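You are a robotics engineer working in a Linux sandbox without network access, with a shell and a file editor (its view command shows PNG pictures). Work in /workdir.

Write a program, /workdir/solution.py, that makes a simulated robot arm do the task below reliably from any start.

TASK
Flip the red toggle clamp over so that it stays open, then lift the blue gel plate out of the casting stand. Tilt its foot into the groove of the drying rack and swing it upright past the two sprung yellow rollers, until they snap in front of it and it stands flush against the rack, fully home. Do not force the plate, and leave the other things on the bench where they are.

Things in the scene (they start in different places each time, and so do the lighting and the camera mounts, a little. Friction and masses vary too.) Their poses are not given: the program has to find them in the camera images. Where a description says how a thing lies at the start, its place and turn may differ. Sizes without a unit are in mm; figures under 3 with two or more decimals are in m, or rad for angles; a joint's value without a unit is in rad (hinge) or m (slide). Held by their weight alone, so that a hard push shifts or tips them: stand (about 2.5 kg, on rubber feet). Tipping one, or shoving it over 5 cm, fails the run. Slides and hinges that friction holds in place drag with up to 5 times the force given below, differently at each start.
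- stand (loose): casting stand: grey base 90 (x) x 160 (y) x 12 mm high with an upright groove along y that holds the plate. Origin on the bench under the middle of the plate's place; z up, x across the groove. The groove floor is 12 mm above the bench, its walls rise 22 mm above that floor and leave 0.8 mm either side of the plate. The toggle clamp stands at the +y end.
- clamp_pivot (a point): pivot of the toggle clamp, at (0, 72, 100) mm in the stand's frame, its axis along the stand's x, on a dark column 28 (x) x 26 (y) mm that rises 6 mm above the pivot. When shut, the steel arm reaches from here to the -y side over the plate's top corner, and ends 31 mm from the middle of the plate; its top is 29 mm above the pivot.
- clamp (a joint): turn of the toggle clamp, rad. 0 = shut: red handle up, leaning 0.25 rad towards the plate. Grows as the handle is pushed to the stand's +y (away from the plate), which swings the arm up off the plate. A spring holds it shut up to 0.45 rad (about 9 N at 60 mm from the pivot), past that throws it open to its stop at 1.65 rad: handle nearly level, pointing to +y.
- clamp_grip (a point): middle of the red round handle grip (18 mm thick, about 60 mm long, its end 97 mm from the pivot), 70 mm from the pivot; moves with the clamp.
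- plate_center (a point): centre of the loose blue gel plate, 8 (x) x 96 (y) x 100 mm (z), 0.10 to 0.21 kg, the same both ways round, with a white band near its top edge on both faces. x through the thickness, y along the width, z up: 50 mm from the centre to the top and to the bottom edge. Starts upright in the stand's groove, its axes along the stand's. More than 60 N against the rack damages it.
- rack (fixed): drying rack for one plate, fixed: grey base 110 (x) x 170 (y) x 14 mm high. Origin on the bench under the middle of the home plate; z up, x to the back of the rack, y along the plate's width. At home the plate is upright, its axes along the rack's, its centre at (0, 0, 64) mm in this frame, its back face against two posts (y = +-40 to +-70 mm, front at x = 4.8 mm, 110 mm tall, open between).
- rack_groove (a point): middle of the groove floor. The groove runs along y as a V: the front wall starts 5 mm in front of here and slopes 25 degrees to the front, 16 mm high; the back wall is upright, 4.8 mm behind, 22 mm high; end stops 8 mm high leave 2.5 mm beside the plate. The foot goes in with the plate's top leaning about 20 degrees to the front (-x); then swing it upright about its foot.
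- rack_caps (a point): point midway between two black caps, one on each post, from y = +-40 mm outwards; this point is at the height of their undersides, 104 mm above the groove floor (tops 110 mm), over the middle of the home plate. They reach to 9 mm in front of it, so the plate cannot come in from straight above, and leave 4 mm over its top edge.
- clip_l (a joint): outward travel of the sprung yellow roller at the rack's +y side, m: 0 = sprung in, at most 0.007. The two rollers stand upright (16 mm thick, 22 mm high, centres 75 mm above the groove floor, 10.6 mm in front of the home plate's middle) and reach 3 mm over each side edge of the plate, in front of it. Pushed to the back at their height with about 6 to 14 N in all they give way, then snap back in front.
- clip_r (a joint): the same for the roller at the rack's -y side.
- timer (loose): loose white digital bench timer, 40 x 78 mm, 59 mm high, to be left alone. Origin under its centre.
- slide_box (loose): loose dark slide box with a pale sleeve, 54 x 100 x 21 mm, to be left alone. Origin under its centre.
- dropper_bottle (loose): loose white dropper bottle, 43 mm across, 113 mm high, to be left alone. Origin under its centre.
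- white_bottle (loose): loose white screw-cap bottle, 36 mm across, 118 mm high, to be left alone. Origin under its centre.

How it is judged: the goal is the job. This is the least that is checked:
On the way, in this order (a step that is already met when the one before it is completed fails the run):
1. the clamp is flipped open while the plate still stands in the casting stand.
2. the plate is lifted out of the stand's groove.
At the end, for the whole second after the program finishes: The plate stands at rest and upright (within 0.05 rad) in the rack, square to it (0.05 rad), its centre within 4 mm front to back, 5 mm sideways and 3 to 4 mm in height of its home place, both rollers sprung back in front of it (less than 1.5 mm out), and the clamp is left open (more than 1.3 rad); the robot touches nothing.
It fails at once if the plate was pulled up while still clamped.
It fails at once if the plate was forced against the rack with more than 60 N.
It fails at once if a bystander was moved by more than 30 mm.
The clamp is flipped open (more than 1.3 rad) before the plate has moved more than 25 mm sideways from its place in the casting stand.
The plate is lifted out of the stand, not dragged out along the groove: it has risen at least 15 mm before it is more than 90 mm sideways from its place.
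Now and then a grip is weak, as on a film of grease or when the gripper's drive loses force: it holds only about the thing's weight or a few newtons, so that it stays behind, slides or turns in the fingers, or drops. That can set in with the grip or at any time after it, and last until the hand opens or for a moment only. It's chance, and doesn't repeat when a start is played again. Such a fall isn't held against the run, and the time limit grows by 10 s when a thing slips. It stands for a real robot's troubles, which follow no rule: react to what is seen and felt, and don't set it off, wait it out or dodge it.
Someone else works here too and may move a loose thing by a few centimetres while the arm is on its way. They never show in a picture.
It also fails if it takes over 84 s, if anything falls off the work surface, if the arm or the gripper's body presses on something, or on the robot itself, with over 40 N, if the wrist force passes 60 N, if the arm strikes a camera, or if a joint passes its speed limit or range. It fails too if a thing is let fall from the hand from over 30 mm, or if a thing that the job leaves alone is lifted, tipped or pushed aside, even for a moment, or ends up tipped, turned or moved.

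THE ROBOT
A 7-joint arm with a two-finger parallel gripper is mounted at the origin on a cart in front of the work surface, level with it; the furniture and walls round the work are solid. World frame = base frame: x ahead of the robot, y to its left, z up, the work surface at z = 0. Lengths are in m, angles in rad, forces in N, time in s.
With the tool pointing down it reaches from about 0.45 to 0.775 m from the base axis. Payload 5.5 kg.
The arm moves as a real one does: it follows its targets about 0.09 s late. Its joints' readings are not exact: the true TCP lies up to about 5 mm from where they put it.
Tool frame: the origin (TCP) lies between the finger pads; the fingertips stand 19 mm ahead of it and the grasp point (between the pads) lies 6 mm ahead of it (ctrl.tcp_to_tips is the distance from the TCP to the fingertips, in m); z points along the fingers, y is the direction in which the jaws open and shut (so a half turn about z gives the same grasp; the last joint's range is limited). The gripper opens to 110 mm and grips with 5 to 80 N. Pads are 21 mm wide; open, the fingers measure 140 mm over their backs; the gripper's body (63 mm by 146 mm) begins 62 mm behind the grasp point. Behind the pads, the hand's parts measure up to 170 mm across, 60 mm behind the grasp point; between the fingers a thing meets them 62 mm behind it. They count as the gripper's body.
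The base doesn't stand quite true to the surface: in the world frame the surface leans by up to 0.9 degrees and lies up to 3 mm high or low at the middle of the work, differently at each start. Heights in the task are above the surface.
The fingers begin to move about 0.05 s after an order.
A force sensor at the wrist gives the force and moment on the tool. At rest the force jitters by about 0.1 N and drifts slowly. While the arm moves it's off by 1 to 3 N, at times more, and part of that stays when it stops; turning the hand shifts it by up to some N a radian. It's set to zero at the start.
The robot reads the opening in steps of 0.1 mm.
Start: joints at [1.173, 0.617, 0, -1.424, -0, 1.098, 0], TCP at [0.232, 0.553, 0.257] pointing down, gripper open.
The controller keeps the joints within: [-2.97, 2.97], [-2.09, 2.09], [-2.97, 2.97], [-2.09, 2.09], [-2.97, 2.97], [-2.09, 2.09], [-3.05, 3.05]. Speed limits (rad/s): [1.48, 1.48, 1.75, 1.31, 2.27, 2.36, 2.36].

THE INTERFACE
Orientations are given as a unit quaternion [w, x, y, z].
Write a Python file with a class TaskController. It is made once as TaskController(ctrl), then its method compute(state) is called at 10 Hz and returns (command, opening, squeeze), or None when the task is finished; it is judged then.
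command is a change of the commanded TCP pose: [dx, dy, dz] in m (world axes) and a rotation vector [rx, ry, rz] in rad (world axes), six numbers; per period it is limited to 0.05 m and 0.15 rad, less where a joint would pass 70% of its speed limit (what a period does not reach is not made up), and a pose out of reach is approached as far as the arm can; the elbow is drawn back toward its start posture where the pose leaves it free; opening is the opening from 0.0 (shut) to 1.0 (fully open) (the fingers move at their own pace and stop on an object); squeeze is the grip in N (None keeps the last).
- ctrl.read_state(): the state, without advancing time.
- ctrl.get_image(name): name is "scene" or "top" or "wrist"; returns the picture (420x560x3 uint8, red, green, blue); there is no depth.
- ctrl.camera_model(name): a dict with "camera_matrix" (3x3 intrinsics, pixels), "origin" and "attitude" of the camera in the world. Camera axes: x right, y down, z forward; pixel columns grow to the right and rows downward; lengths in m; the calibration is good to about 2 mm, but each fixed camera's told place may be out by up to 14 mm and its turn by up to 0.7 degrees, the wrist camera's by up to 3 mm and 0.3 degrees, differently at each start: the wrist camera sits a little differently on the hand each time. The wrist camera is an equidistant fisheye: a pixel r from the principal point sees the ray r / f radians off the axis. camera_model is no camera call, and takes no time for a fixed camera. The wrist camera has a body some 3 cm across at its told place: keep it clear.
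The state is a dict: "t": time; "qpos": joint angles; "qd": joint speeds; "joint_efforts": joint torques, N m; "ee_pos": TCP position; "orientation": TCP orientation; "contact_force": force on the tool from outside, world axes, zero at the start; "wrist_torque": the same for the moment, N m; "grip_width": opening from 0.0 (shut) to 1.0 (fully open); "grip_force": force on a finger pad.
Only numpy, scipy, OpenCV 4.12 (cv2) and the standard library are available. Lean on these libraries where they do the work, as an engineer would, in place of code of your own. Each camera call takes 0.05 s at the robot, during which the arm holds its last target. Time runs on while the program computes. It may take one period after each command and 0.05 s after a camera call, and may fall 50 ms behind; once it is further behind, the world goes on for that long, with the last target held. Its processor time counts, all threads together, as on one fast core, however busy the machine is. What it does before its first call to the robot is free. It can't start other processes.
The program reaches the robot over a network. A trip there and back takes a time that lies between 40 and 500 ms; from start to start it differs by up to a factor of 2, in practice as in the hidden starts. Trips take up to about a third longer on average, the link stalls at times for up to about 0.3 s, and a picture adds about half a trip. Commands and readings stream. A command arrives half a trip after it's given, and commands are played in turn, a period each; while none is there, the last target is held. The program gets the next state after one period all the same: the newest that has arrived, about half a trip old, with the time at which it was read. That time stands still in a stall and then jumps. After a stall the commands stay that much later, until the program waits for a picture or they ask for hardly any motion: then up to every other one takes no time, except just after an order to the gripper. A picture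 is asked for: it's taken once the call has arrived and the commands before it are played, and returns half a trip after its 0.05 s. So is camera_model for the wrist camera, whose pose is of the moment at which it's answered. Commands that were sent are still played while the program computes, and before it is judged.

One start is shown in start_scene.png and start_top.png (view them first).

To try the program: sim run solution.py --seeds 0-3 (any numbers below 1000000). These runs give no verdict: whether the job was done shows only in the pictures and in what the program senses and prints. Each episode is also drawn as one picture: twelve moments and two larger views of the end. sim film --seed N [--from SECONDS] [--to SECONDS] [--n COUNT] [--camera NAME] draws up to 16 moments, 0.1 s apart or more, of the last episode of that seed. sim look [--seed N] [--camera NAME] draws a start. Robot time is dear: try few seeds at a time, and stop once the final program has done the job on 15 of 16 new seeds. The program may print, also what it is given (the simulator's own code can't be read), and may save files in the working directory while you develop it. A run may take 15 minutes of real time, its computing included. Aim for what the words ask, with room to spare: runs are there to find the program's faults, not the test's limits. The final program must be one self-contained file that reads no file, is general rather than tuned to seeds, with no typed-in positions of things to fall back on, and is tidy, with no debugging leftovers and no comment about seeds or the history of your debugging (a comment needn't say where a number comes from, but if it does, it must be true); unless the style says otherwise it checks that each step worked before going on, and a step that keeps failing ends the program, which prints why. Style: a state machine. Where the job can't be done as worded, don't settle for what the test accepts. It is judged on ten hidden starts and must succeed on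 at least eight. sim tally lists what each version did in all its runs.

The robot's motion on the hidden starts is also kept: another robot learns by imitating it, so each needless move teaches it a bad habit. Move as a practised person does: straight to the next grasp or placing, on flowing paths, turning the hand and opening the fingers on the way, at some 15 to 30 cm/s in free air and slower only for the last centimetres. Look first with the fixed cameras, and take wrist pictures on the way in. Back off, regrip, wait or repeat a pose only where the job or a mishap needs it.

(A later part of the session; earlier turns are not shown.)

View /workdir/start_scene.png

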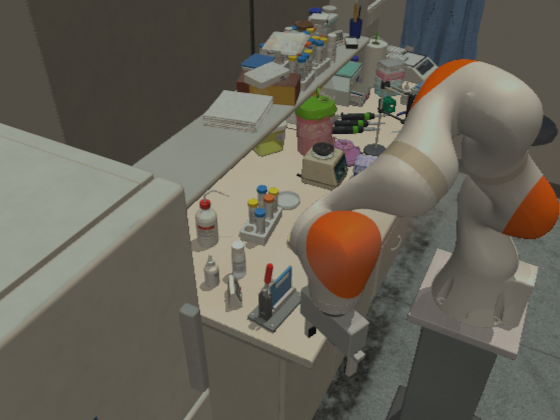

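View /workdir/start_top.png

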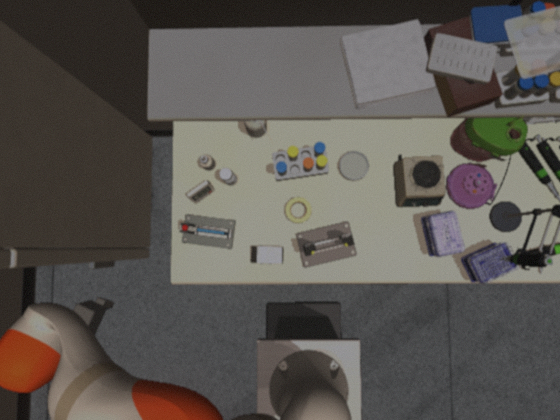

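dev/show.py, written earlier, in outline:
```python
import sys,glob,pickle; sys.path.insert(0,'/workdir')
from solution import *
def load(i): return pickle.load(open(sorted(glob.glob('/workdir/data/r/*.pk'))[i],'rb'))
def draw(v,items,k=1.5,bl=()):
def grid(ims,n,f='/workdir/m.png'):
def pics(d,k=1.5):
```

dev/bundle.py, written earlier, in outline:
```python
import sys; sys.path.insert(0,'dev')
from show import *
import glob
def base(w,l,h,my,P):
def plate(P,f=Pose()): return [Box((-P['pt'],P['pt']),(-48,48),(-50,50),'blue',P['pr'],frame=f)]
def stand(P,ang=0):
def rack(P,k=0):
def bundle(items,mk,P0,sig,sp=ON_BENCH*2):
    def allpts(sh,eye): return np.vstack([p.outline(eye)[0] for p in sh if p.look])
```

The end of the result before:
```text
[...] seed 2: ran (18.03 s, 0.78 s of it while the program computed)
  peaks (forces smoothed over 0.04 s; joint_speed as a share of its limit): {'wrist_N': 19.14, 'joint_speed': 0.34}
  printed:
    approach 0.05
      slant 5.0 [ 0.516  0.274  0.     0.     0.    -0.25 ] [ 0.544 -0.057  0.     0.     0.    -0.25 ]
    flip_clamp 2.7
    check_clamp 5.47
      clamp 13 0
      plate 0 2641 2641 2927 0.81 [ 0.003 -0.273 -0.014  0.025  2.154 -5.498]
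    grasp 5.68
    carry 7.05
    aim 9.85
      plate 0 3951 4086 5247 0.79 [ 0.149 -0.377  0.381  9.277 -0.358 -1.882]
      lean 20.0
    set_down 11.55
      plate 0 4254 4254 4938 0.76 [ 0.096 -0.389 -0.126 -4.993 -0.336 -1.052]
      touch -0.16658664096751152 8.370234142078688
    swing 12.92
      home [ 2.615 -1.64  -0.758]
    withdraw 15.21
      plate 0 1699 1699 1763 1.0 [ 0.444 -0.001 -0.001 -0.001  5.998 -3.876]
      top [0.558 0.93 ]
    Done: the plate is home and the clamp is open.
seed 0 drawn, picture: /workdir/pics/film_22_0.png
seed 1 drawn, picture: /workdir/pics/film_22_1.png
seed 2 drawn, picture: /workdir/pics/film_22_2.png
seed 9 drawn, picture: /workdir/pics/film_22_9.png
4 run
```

```bash
cd /workdir; python3 - <<'E'
import sys; sys.path.insert(0,'dev')
from show import *
for i in range(-4,0):
    d=load(i)
    if d['log'][-1][0]['t']>24:
        P=pics(d,3); grid([p[200:1150,500:1130] for p in (P[0],P[1],P[2],P[3],P[-1])],3); table(d,7.5,15.2)
        for n in d['notes']: print(n[0],n[3].twist()*1e3)
E
```

View /workdir/m.png

```text
7.53 grasp  [471.6 157.7 123.8] [  0.5   2.9 -25.5] [-0.4 -3.2 -0.5] [-32.9   6.4   2.7] 30.0 0.0 [-109.   16.   34.  107.]
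7.63 grasp  [471.7 158.8 113.2] [  0.5   2.  -16.7] [-0.9 -3.5 -1.1] [-31.2   8.9   2.3] 30.0 0.0 [-109.   16.   32.  107.]
7.73 grasp  [471.9 159.8 104.8] [ 0.3  1.  -8.4] [-0.8 -3.  -0.9] [-30.2   9.    2.4] 30.0 0.0 [-109.   16.   31.  107.]
7.83 grasp  [472.  160.4  99.7] [ 0.2  0.4 -3.2] [-0.4 -3.4 -1.5] [-32.7   7.7   3.4] 30.0 0.0 [-109.   16.   31.  107.]
7.92 grasp  [472.1 160.8  97.1] [ 0.1  0.1 -0.7] [-0.4 -3.2 -0.6] [-32.9   6.9   2.1] 30.0 0.0 [-109.   16.   30.  107.]
8.03 grasp  [472.2 160.9  96.5] [ 0.1 -0.  -0. ] [-0.6 -3.8 -0.3] [-32.4   5.6   3.8] 28.4 0.0 [-109.   16.   30.  107.]
8.13 carry  [472.2 160.9  96.4] [ 0.  -0.   0.1] [ 0.7 -3.6 -0.2] [-34.2  -1.9   2.7] 7.7 40.0 [-109.   16.   30.  107.]
8.23 carry  [472.3 160.9  96.4] [-0.  -0.   1.5] [-0.3 -3.7  0.2] [-31.5   5.5   3.7] 7.7 40.0 [-109.   15.   30.  107.]
8.33 carry  [472.3 160.9  96.4] [-0.  -0.   6.3] [-0.3 -3.8 -0.6] [-30.9   5.4   4. ] 7.7 40.0 [-109.   15.   30.  108.]
8.43 carry  [472.2 160.9  96.6] [-0.  -0.1 15.1] [-0.7 -3.8 -2.3] [-37.3   8.4   3.1] 7.7 40.0 [-109.   15.   30.  108.]
8.53 carry  [472.1 160.9  97.8] [-0.1 -0.1 28.1] [-0.6 -3.4 -3.3] [-35.8   9.7   3.7] 7.7 40.0 [-109.   15.   30.  108.]
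8.63 carry  [472.1 160.9 102.4] [-0.2 -0.8 43.6] [-0.5 -4.4 -4.1] [-38.3  11.2   4.8] 7.7 40.0 [-109.   15.   31.  108.]
8.73 carry  [472.  160.8 110.8] [-0.7 -5.7 57.3] [ 0.2 -3.4 -3.3] [-39.3   7.2   4.9] 7.7 40.0 [-109.   14.   32.  108.]
8.83 carry  [471.9 160.7 124.3] [ -1.6 -18.4  62.8] [-0.8 -3.4 -4.6] [-38.9   9.6   5.1] 7.7 40.0 [-109.   14.   33.  109.]
8.93 carry  [471.8 159.8 143.1] [ -3.  -36.7  59.6] [-2.1 -2.5 -2.6] [-30.3   9.9   5.1] 7.7 40.0 [-108.   13.   36.  110.]
9.03 carry  [471.4 155.2 164.4] [ -4.3 -53.   53.1] [-0.3 -2.   0.3] [-19.1   7.7   3.5] 7.7 40.0 [-108.   13.   38.  110.]
9.13 carry  [470.6 143.6 183.8] [ -5.  -62.5  47.7] [-0.1 -1.9 -0.5] [-19.3   5.7   4.4] 7.7 40.0 [-108.   12.   41.  109.]
9.23 carry  [469.2 125.8 200.2] [ -5.4 -67.   41.5] [-0.7 -2.6 -2.3] [-31.3   8.7   2.5] 7.7 40.0 [-109.   12.   43.  108.]
9.33 carry  [467.7 105.4 215.2] [ -5.7 -70.7  31. ] [ 0.1 -3.6 -2.4] [-36.1   9.2   2. ] 7.7 40.0 [-109.   12.   45.  105.]
9.43 carry  [466.1  84.2 229. ] [ -6.1 -74.9  17.9] [-0.5 -2.5 -0.2] [-33.3   9.5   2. ] 7.7 40.0 [-109.   12.   47.  103.]
9.53 carry  [464.5  63.9 238.8] [ -6.5 -80.1   8.1] [-0.6 -2.6 -0.7] [-30.7   8.2   1.6] 7.7 40.0 [-109.   12.   49.  100.]
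9.63 carry  [462.6  39.6 245. ] [ -6.7 -81.3   2. ] [ 0.5 -3.8 -0.5] [-31.5   8.8   1.3] 7.7 40.0 [-109.   12.   50.   95.]
9.73 carry  [460.8  17.1 246.6] [ -6.8 -84.3   0.4] [-0.4 -3.  -2. ] [-30.8   6.6   2.8] 7.7 40.0 [-109.   12.   51.   90.]
9.83 carry  [458.9  -8.1 246.9] [ -6.9 -84.7   0.1] [-0.3 -3.1 -1.8] [-36.2   5.2   2.7] 7.7 40.0 [-109.   12.   52.   85.]
9.93 carry  [456.9 -33.6 246.9] [ -6.9 -84.7   0.1] [-1.3 -2.9 -2.9] [-37.7   5.    3.2] 7.7 40.0 [-108.   12.   53.   79.]
10.03 carry  [454.9 -59.  246.9] [ -6.9 -83.9  -0.6] [ 0.2 -1.8 -3.3] [-36.7   1.7   3. ] 7.7 40.0 [-107.   12.   54.   74.]
10.13 carry  [452.9 -84.5 246.9] [ -7.3 -77.5  -5.5] [ 0.4 -3.2 -3.7] [-37.6  -1.    2.8] 7.7 40.0 [-107.   11.   55.   68.]
10.24 carry  [ 450.7 -112.1  246.8] [ -8.  -59.4 -17.9] [-1.6 -2.4 -1.2] [-38.7   0.1   0.7] 7.7 40.0 [-105.   11.   56.   62.]
10.33 carry  [ 448.8 -134.8  246.3] [ -9.3 -39.1 -35.3] [ 0.9 -5.4 -1.6] [-45.9  -4.1   4.2] 7.7 40.0 [-104.   11.   57.   58.]
10.43 carry  [ 446.6 -155.4  242.5] [-10.4 -19.  -50.9] [ 1.  -6.2  0.4] [-56.9  -6.6   3.9] 7.7 40.0 [-103.   10.   57.   54.]
10.53 carry  [ 443.8 -168.   232.3] [-10.9  -6.9 -60. ] [ 1.1 -6.4  0.6] [-54.1  -2.5   4.2] 7.7 40.0 [-104.   11.   56.   50.]
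10.63 carry  [ 440.7 -172.9  216.3] [-10.6  -2.4 -60.4] [ 1.3 -5.7 -1.2] [-44.1  -1.1   3.3] 7.7 40.0 [-105.   11.   53.   48.]
10.74 carry  [ 437.1 -174.2  195.9] [ -8.7  -1.4 -49.5] [ 0.8 -4.4 -1.5] [-37.6   4.1   2.4] 7.7 40.0 [-107.   13.   49.   46.]
10.83 carry  [ 434.1 -174.7  178.4] [ -6.1  -0.9 -34.7] [-0.3 -4.  -3.3] [-37.8   7.5   4.5] 7.7 40.0 [-109.   14.   46.   45.]
10.93 carry  [ 431.  -175.1  161.4] [ -3.1  -0.5 -17.8] [ 0.  -4.4 -4.6] [-41.8  14.7   4. ] 7.7 40.0 [-110.   15.   42.   43.]
11.03 aim    [ 428.9 -175.4  149.9] [-1.  -0.2 -6.4] [-0.1 -4.1 -3.9] [-42.3  15.4   1.8] 7.7 40.0 [-111.   15.   40.   42.]
11.47 aim    [ 427.9 -175.6  143.5] [ 0.6  0.1 -0.5] [ 0.1 -3.6 -2.3] [-39.4  13.8   3. ] 7.7 40.0 [-111.   16.   39.   41.]
11.57 aim    [ 427.9 -175.6  143.5] [ 2.4  0.3 -2.2] [ 0.  -3.5 -2.1] [-40.4  15.3   1.2] 7.7 40.0 [-111.   16.   39.   41.]
11.68 aim    [ 428.1 -175.6  143.4] [ 5.5  0.6 -5.1] [ 0.1 -3.9 -1.9] [-39.5  14.3   2.9] 7.7 40.0 [-111.   16.   39.   41.]
11.78 aim    [ 428.7 -175.4  142.8] [ 8.7  0.9 -8.2] [ 0.3 -3.6 -1.5] [-39.9  18.    3.6] 7.7 40.0 [-112.   16.   38.   41.]
11.88 aim    [ 430.7 -175.2  141.1] [ 10.6   1.1 -10.5] [ 0.2 -4.  -1.7] [-41.6  20.    4.2] 7.7 40.0 [-112.   17.   37.   39.]
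11.97 aim    [ 433.4 -174.8  138.5] [ 11.7   1.1 -12. ] [ 0.4 -3.7 -2. ] [-41.8  26.5  -0.1] 7.7 40.0 [-113.   19.   34.   36.]
12.07 aim    [ 437.4 -174.3  134.6] [ 11.2   1.  -12.4] [ 0.5 -3.2 -1.9] [-44.5  34.7   2.5] 7.7 40.0 [-114.   22.   31.   32.]
12.18 aim    [ 441.2 -173.9  130.6] [ 10.3   1.1 -12.7] [ 0.3 -3.6 -2.4] [-45.3  43.9   0.1] 7.7 40.0 [-115.   25.   29.   28.]
12.28 aim    [ 444.8 -173.6  126.4] [  9.3   1.2 -12.7] [-0.4 -2.9 -2.1] [-45.   53.7   2.6] 7.7 40.0 [-116.   27.   26.   24.]
12.38 aim    [ 448.2 -173.3  122.3] [  8.2   1.3 -12.2] [-0.3 -3.5 -2.5] [-48.7  57.5   1.6] 7.7 40.0 [-117.   29.   24.   22.]
12.48 aim    [ 451.4 -172.9  117.8] [ 6.3  1.1 -9.7] [ 0.2 -3.1 -1.7] [-48.6  57.6   1.4] 7.7 40.0 [-117.   30.   23.   20.]
12.57 aim    [ 453.8 -172.4  114.1] [ 4.2  0.7 -6.7] [ 0.6 -2.8 -2.1] [-47.5  56.9   1.4] 7.7 40.0 [-117.   30.   22.   20.]
12.68 aim    [ 456.  -172.   110.6] [ 2.   0.3 -3.2] [ 0.4 -3.6 -2.4] [-48.4  57.5  -1.8] 7.7 40.0 [-116.   30.   22.   20.]
12.78 set_do [ 457.4 -171.8  108.4] [ 0.7  0.  -1.2] [ 0.7 -3.1 -2.5] [-47.4  56.9  -0.3] 7.7 40.0 [-116.   30.   21.   20.]
13.16 set_do [ 458.1 -171.7  107.4] [ 0.4 -0.5 -1.6] [ 0.5 -3.7 -1.8] [-48.3  57.3  -0.5] 7.7 40.0 [-116.   30.   21.   20.]
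13.26 set_do [ 458.1 -171.7  107.3] [ 0.9 -0.6 -3.1] [ 0.6 -3.6 -1.8] [-48.7  57.9   0.5] 7.9 7.0 [-116.   30.   21.   20.]
13.36 set_do [ 458.2 -171.8  106.9] [ 1.3 -0.4 -4.1] [ 0.3 -3.5 -1.5] [-47.8  58.2  -0.9] 7.9 7.0 [-116.   30.   21.   20.]
13.46 set_do [ 458.5 -172.2  105.8] [ 1.5 -0.  -4.5] [-0.  -3.2 -1.5] [-49.3  60.2  -0.9] 7.9 7.0 [-116.   30.   21.   20.]
13.56 set_do [ 459.  -172.3  104.4] [ 1.6  0.2 -4.5] [ 0.2 -3.5 -2. ] [-49.7  58.5   1.6] 7.9 7.0 [-116.   29.   21.   20.]
13.65 set_do [ 459.4 -172.3  103.1] [ 1.7  0.3 -4.6] [ 0.2 -3.6 -2.2] [-47.5  59.9  -2.4] 7.9 7.0 [-116.   29.   20.   21.]
13.76 set_do [ 460.  -172.2  101.6] [ 1.7  0.3 -4.5] [ 0.6 -3.5 -2. ] [-49.2  57.9  -1.9] 7.9 7.0 [-116.   29.   20.   21.]
13.86 set_do [ 460.5 -172.1  100.2] [ 1.7  0.3 -4.5] [ 0.1 -3.4 -1.7] [-48.5  58.5   1.6] 7.9 7.0 [-116.   29.   20.   21.]
13.97 set_do [ 461.1 -172.    98.6] [ 1.5  0.3 -4.1] [-0.2 -3.4 -1.4] [-47.4  60.5  -1.9] 7.9 7.0 [-116.   29.   20.   21.]
14.06 set_do [ 461.6 -171.9   97.3] [ 1.1  0.2 -3. ] [ 0.2 -3.  -1.7] [-48.9  60.8  -0.3] 7.9 7.0 [-115.   28.   20.   21.]
14.16 set_do [ 462.1 -171.8   95.9] [ 0.6  0.1 -1.6] [ 0.4 -3.2 -1.8] [-48.2  59.2  -1.6] 7.9 7.0 [-115.   28.   19.   21.]
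14.26 set_do [ 462.5 -171.8   94.8] [ 0.2  0.  -0.5] [ 0.3 -3.5 -2.2] [-48.1  57.8  -2.3] 7.9 7.0 [-115.   28.   19.   21.]
14.37 set_do [ 462.7 -171.7   94.4] [-0. -0.  0.] [ 0.2 -3.4 -1.8] [-49.8  60.9  -0.8] 7.9 7.0 [-115.   28.   19.   22.]
14.46 set_do [ 462.7 -171.7   94.3] [-0.6 -0.1  1.5] [ 0.4 -3.6 -1.8] [-47.   58.4  -1.7] 7.9 7.0 [-115.   27.   19.   22.]
14.57 set_do [ 462.7 -171.7   94.3] [-1.8 -0.3  4.7] [ 0.3 -3.6 -1.7] [-49.6  58.9  -0.7] 7.7 40.0 [-115.   27.   19.   22.]
14.66 set_do [ 462.6 -171.7   94.5] [-3.  -0.5  8. ] [ 0.3 -3.5 -2.4] [-49.1  58.4  -1.6] 7.7 40.0 [-115.   27.   19.   22.]
14.76 set_do [ 462.1 -171.8   95.8] [-3.8 -0.6 10.1] [ 0.6 -3.5 -2.5] [-51.3  59.6  -2.6] 7.7 40.0 [-115.   27.   19.   22.]
14.86 set_do [ 461.1 -172.    98.6] [-3.9 -0.7 10.5] [ 0.1 -3.7 -2.3] [-47.2  59.2  -0.2] 7.7 40.0 [-116.   27.   20.   22.]
14.96 set_do [ 459.8 -172.2  102. ] [-3.2 -0.5  8.6] [ 0.1 -3.4 -1.7] [-47.8  58.2   1. ] 7.7 40.0 [-116.   27.   20.   22.]
15.06 set_do [ 458.6 -172.4  105.4] [-2.  -0.3  5.3] [ 0.2 -3.3 -1.6] [-48.5  58.2  -1.2] 7.7 40.0 [-116.   27.   20.   23.]
15.16 set_do [ 457.4 -172.6  108.5] [-0.7 -0.1  1.9] [-0.2 -3.4 -1.7] [-49.1  58.9   1.1] 7.7 40.0 [-116.   27.   21.   23.]
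1 [ 474.   162.8    5.5    2.1   -3.4 -268.9]
2 [ 473.6  163.     5.6    5.8   -7.1 -265.6]
2 [ 472.7  161.8   67.5    5.6   -8.7 -270.6]
3 [ 431.  -171.   110.     1.7 -100.7  144.7]
3 [ 491.1 -161.3    1.6    7.   -11.2  162.3]
4 [ 469.6 -165.1   75.7   33.2 -362.9  154.2]
4 [ 490.9 -162.4    1.8    2.5  -12.5  161.1]
5 [ 468.3 -166.    78.7   29.9 -364.   154.1]
5 [ 490.8 -162.4    2.     2.6  -12.5  161. ]
6 [ 468.1 -166.    79.    30.1 -363.7  154.3]
6 [ 490.8 -162.3    2.1    2.7  -12.9  161.1]
7 [ 468.1 -166.    79.1   30.6 -363.9  154.7]
7 [ 490.8 -162.4    2.2    2.8  -12.3  160.9]
8 [ 468.1 -166.1   79.3   31.1 -363.1  154.6]
8 [ 490.8 -162.4    2.2    2.8  -12.6  160.6]
```

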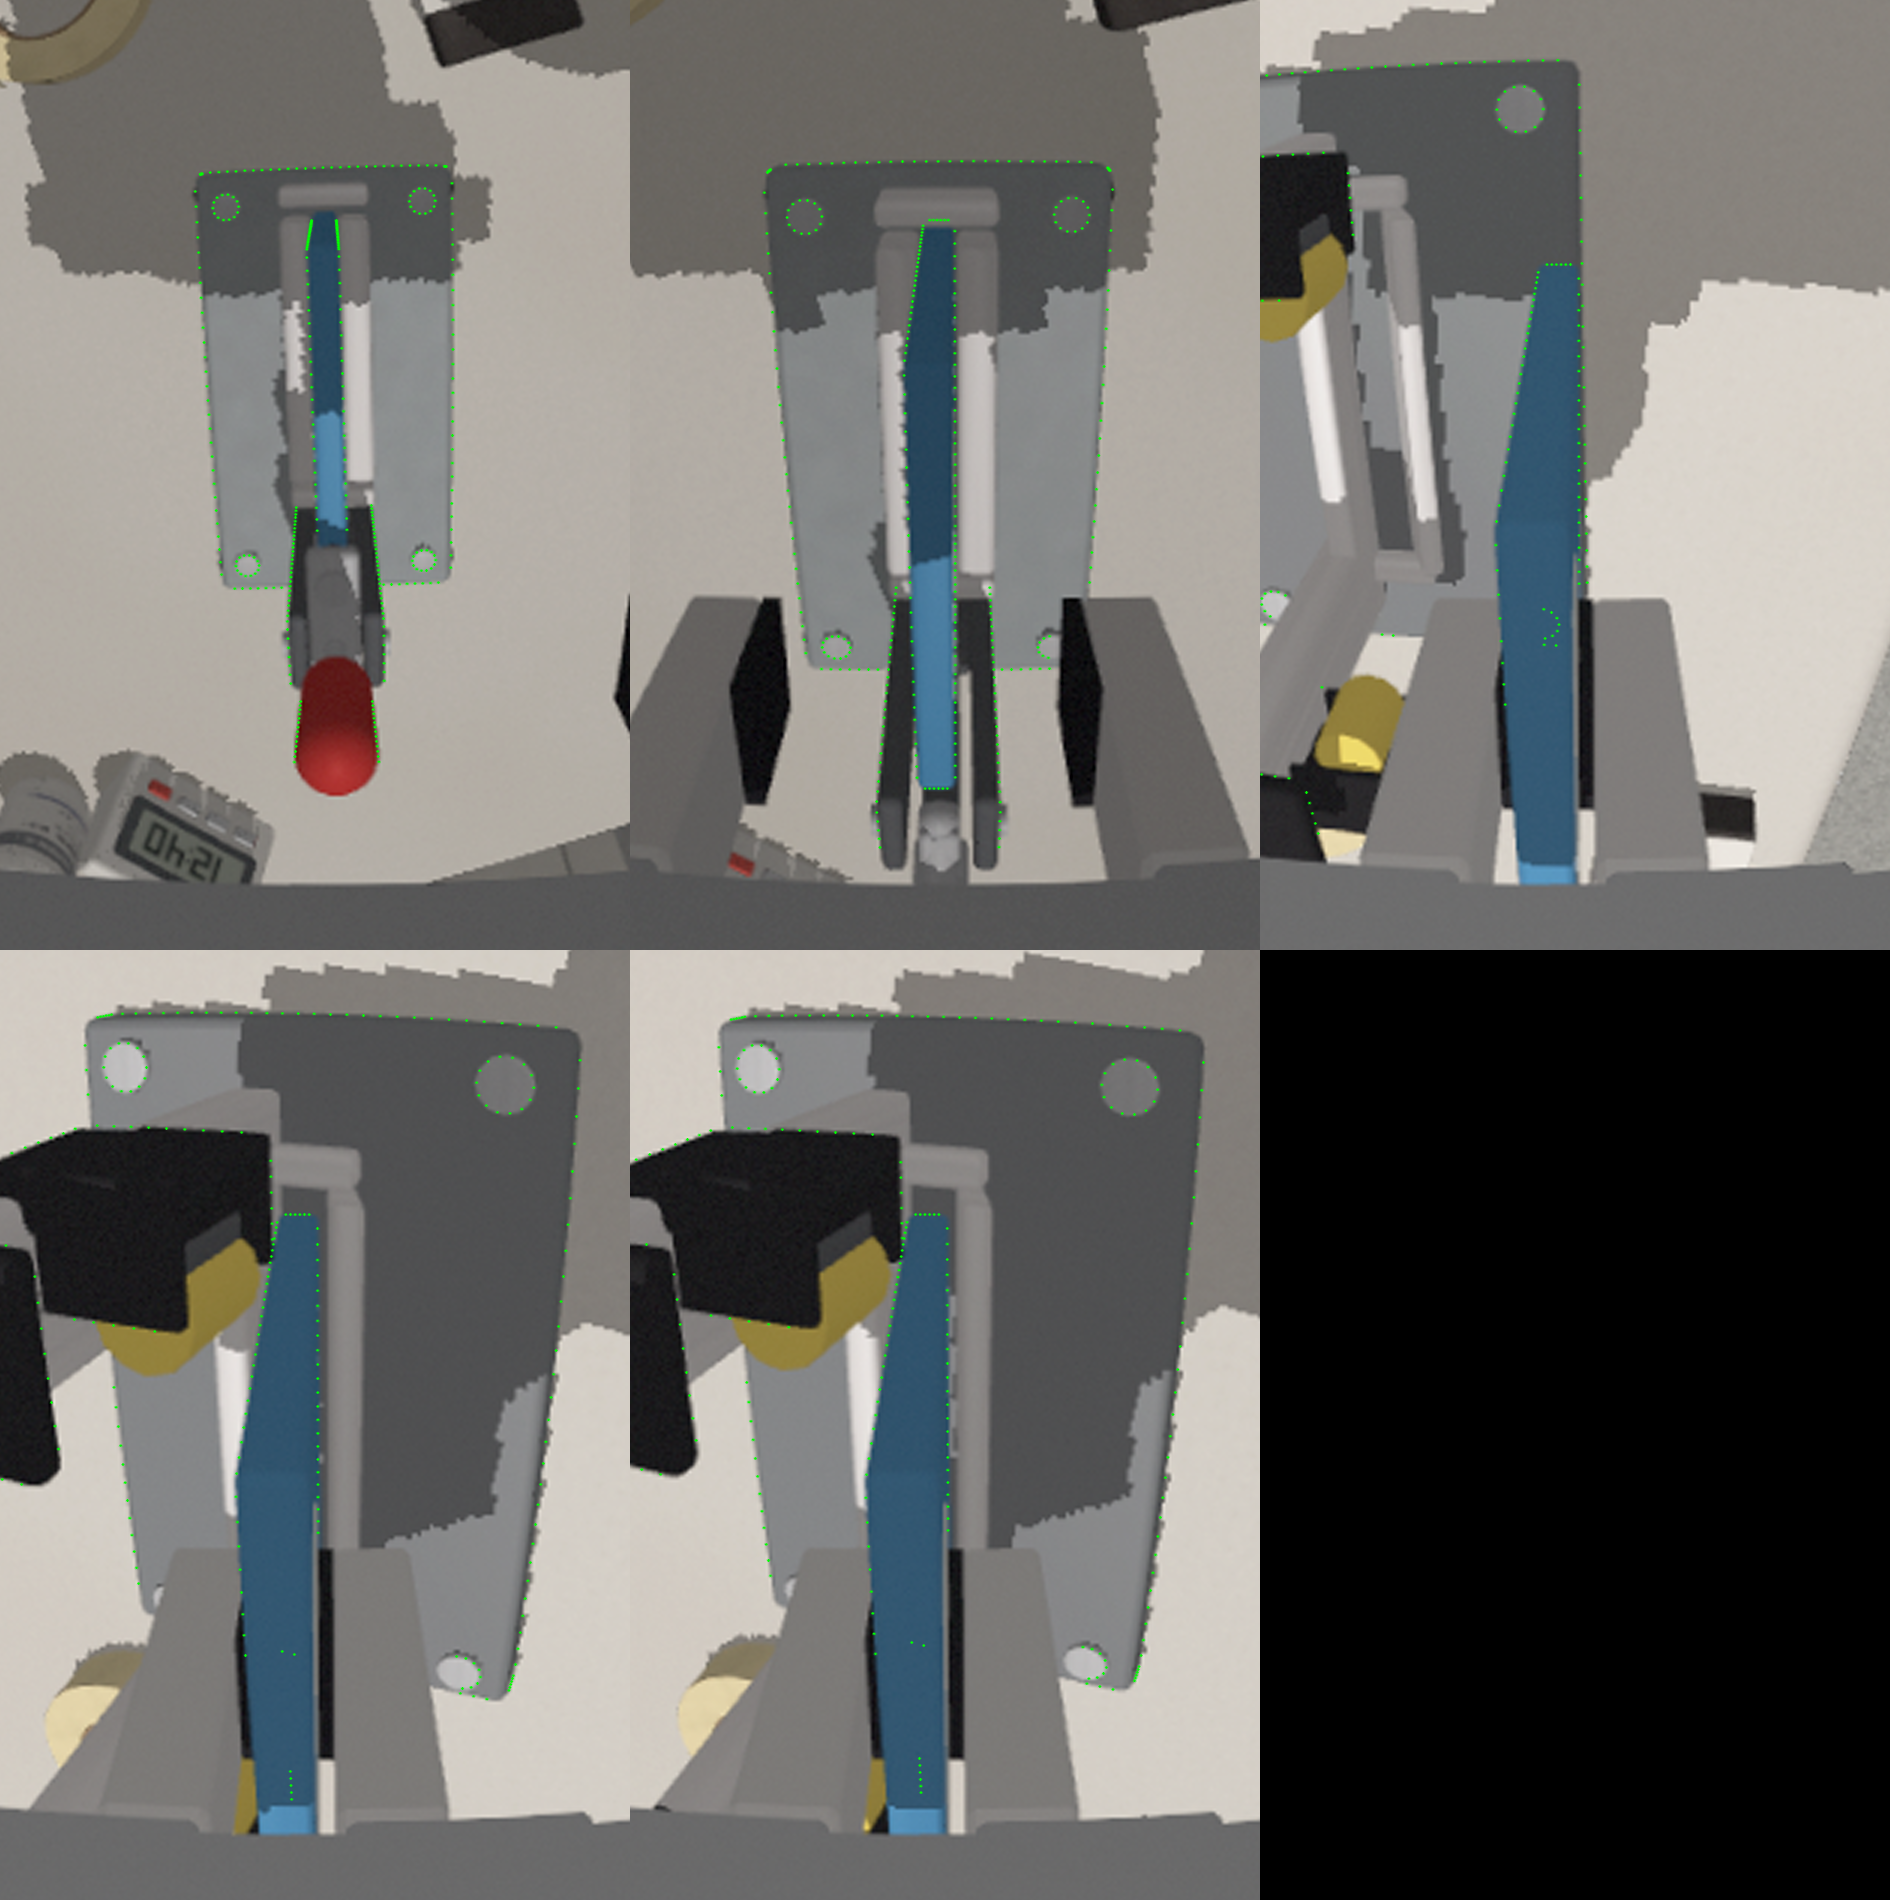

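```bash
cd /workdir; cat > dev/t4.py <<'E'
import sys; sys.path.insert(0,'dev')
from bundle import *
def inhand():
    out=[]
    for i in range(len(glob.glob('data/r/*.pk'))):
        d=load(i); K=d['models']['wrist']['camera_matrix']; N=d['notes']
        W=[k for k,s in enumerate(d['shots']) if s[0]=='wrist']
        racks=[n for n in N if len(n[2])>12 and n[3] is not None]
        P=[n for n in N if len(n[2])==1 and 6<n[5]<10][:2]
        if not P or not racks: continue
        # slant from the grasp orientation
        st=[l for l in d['log'] if l[3]=='carry'][0]; stand=[n for n in N if 6<len(n[2])<12][-1][3]
        z=(stand.inv()@st[1]).R[:,2]; sl=np.radians(2.5)*np.round(np.arctan2(-z[1],-z[2])/np.radians(2.5))+0.
        for j,n in enumerate(P):
            out.append((View(d['shots'][n[0]][1],K,n[1],True),n[4]@grasp_pose(sl).inv(),hand_shape(8,n[4])[:1]+(placed(rack_shape(),racks[0][3]) if j else []),(i,j,round(np.degrees(sl)))))
    return out
if __name__=='__main__':
    I=inhand()
    bundle(I,lambda P,a:plate(P),dict(pt=3.9,pr=1.2),dict(f=1e-3,u=1e-3,v=1e-3),np.array([.7e-3,.5e-3,.3e-3,.003,.008,.008]))
    for pt,pr in ((4,1.2),(4,2),(3.9,1.2),(3.8,1.2),(3.8,2)):
        print(pt,pr)
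        for v,g,bl,a in I:
            p,f=v.fit(plate(dict(pt=pt,pr=pr)),g,np.array([.7e-3,3e-3,6e-3,.04,.008,.008]),bl); print('  ',a,(g.inv()@p).twist()*1e3,round(f,2))
E
python3 dev/t4.py | grep -v '^\['
```

```text
{'pt': (3.88, 0.03), 'pr': (1.24, 0.28), 'f': (0.0, 0.0), 'u': (-0.0, 0.0), 'v': (0.0, 0.0)} 0.19722613436321793
4 1.2
   (0, 0, 0) [-0.2   0.13 -0.17  5.05 -1.03 -0.3 ] 0.76
   (1, 0, 35) [ 0.   -0.12  0.34  4.79 -0.44  0.88] 0.89
   (2, 0, -32) [ 0.05  0.45 -0.06 -7.31 -2.72 -1.46] 0.88
   (3, 0, 0) [-0.35 -0.14 -2.36 -2.59 -3.21 -5.41] 0.72
   (4, 0, 0) [-0.24 -0.74 -1.99 -1.49  0.28 -6.5 ] 0.73
   (4, 1, 0) [ -1.06  -2.8   -2.44 -37.05  12.37 -10.41] 0.85
   (5, 0, 5) [ 0.11 -0.6  -0.16 12.29 -1.08 -2.22] 0.77
   (5, 1, 5) [ 0.1  -0.81  0.27 -1.32 -0.37 -1.23] 0.74
   (6, 0, 0) [ 0.08 -0.32 -0.63  2.19  0.9   3.79] 0.9
   (6, 1, 0) [ 0.19 -0.18  0.72 -4.72  1.83  4.86] 0.92
   (7, 0, -7) [ 0.27  1.89 -1.76  6.34 -3.19 -8.59] 0.77
   (7, 1, -7) [ 0.58  2.27 -2.24 -0.98 -9.31 -9.05] 0.96
4 2
   (0, 0, 0) [-0.27  0.49 -0.46  4.52 -2.03 -0.51] 0.74
   (1, 0, 35) [-0.09 -1.35  0.38  0.39 -1.36  3.04] 0.88
   (2, 0, -32) [ 0.05 -0.17  0.58 -7.44 -2.21 -1.42] 0.87
   (3, 0, 0) [-0.36  0.25 -2.02 -1.25 -3.97 -4.44] 0.73
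   (4, 0, 0) [ -0.66  -0.25  -3.51  -3.53   1.09 -14.43] 0.66
   (4, 1, 0) [ -1.09  -2.36  -2.49 -34.78  11.98 -10.02] 0.89
   (5, 0, 5) [ 0.12 -0.75  0.97 -4.04  0.29  1.29] 0.77
   (5, 1, 5) [ 0.05 -0.33  0.39  0.98 -1.27 -1.45] 0.74
   (6, 0, 0) [  0.08  -0.18   0.7  -11.05   2.82   6.6 ] 0.94
   (6, 1, 0) [ 0.22  0.41  1.37 -4.38  1.64  5.95] 0.92
   (7, 0, -7) [  0.31   1.21  -2.9  -10.69  -0.78  -8.94] 0.77
   (7, 1, -7) [  0.6    1.37  -2.48 -12.75  -8.59  -9.1 ] 0.94
3.9 1.2
   (0, 0, 0) [-0.09  0.45  1.4   2.76 -0.93  1.63] 0.77
   (1, 0, 35) [-0.02 -0.19  0.26  5.37 -1.79  2.11] 0.89
   (2, 0, -32) [ 0.03  0.2   0.19 -4.51 -2.06 -0.27] 0.88
   (3, 0, 0) [ -0.67   0.37  -2.18 -13.23  -1.69 -13.85] 0.7
   (4, 0, 0) [ -0.65  -0.41  -2.27 -10.08   2.01 -15.1 ] 0.68
   (4, 1, 0) [ -1.06  -2.65  -2.04 -34.2   11.87  -9.  ] 0.88
   (5, 0, 5) [ 0.05 -0.61 -0.22 12.65 -1.95 -1.77] 0.77
   (5, 1, 5) [ 0.13 -0.27  0.78  2.78 -1.41 -1.04] 0.74
   (6, 0, 0) [0.14 0.03 0.53 1.2  0.57 4.15] 0.94
   (6, 1, 0) [ 0.24  0.19  1.37 -2.23  0.72  5.07] 0.92
   (7, 0, -7) [ 0.23  1.48 -0.72  9.17 -2.91 -7.68] 0.76
   (7, 1, -7) [ 0.64  2.12 -1.8  -0.4  -9.85 -8.5 ] 1.0
3.8 1.2
   (0, 0, 0) [-0.15  0.61  1.72  0.53 -1.68  0.4 ] 0.76
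   (1, 0, 35) [ 0.02  0.17  0.73 -0.05 -2.25  3.51] 0.89
   (2, 0, -32) [-0.   -0.17  0.59 -0.28 -1.5   0.95] 0.88
   (3, 0, 0) [ -0.72   0.57  -1.34 -14.6   -0.63 -13.68] 0.67
   (4, 0, 0) [ -0.66  -0.27  -1.64 -10.61   2.15 -14.15] 0.67
   (4, 1, 0) [ -1.04  -2.54  -1.57 -33.95  11.28  -7.63] 0.9
   (5, 0, 5) [ 0.1  -0.28  0.7  10.54 -2.4  -0.88] 0.77
   (5, 1, 5) [ 0.15  0.25  1.    7.85 -3.05 -1.23] 0.74
   (6, 0, 0) [ 0.19  0.25  1.37 -0.24  0.28  5.24] 0.95
   (6, 1, 0) [ 0.3   0.56  1.99  0.94 -0.26  5.68] 0.92
   (7, 0, -7) [ 0.21  1.18 -0.04 11.88 -2.77 -6.69] 0.77
   (7, 1, -7) [ 0.62  1.96 -1.36  0.45 -9.14 -7.12] 0.98
3.8 2
   (0, 0, 0) [-0.23  1.3   0.2  13.21 -5.14 -1.01] 0.73
   (1, 0, 35) [ 0.01  0.78  1.25  0.19 -2.92  3.94] 0.88
   (2, 0, -32) [-0.09 -2.08  1.47 -7.58 -1.04 -0.26] 0.88
   (3, 0, 0) [-0.53  1.32 -2.94  9.03 -7.16 -9.83] 0.73
   (4, 0, 0) [ -0.6    0.44  -2.56   1.82  -0.95 -12.95] 0.69
   (4, 1, 0) [ -1.06  -2.04  -1.29 -32.24  11.05  -7.14] 0.9
   (5, 0, 5) [ 0.04  0.    0.66 10.2  -3.1  -0.4 ] 0.76
   (5, 1, 5) [ 0.03  0.6   0.69 11.78 -4.38 -2.55] 0.73
   (6, 0, 0) [ 0.21  0.69  2.42 -5.64  0.81  6.75] 0.93
   (6, 1, 0) [ 0.33  1.13  2.72 -0.04 -0.57  6.62] 0.92
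   (7, 0, -7) [  0.2    0.02  -1.69 -19.07   1.45  -7.55] 0.77
   (7, 1, -7) [ 0.62  0.93 -1.55 -9.88 -7.75 -7.38] 0.93
```

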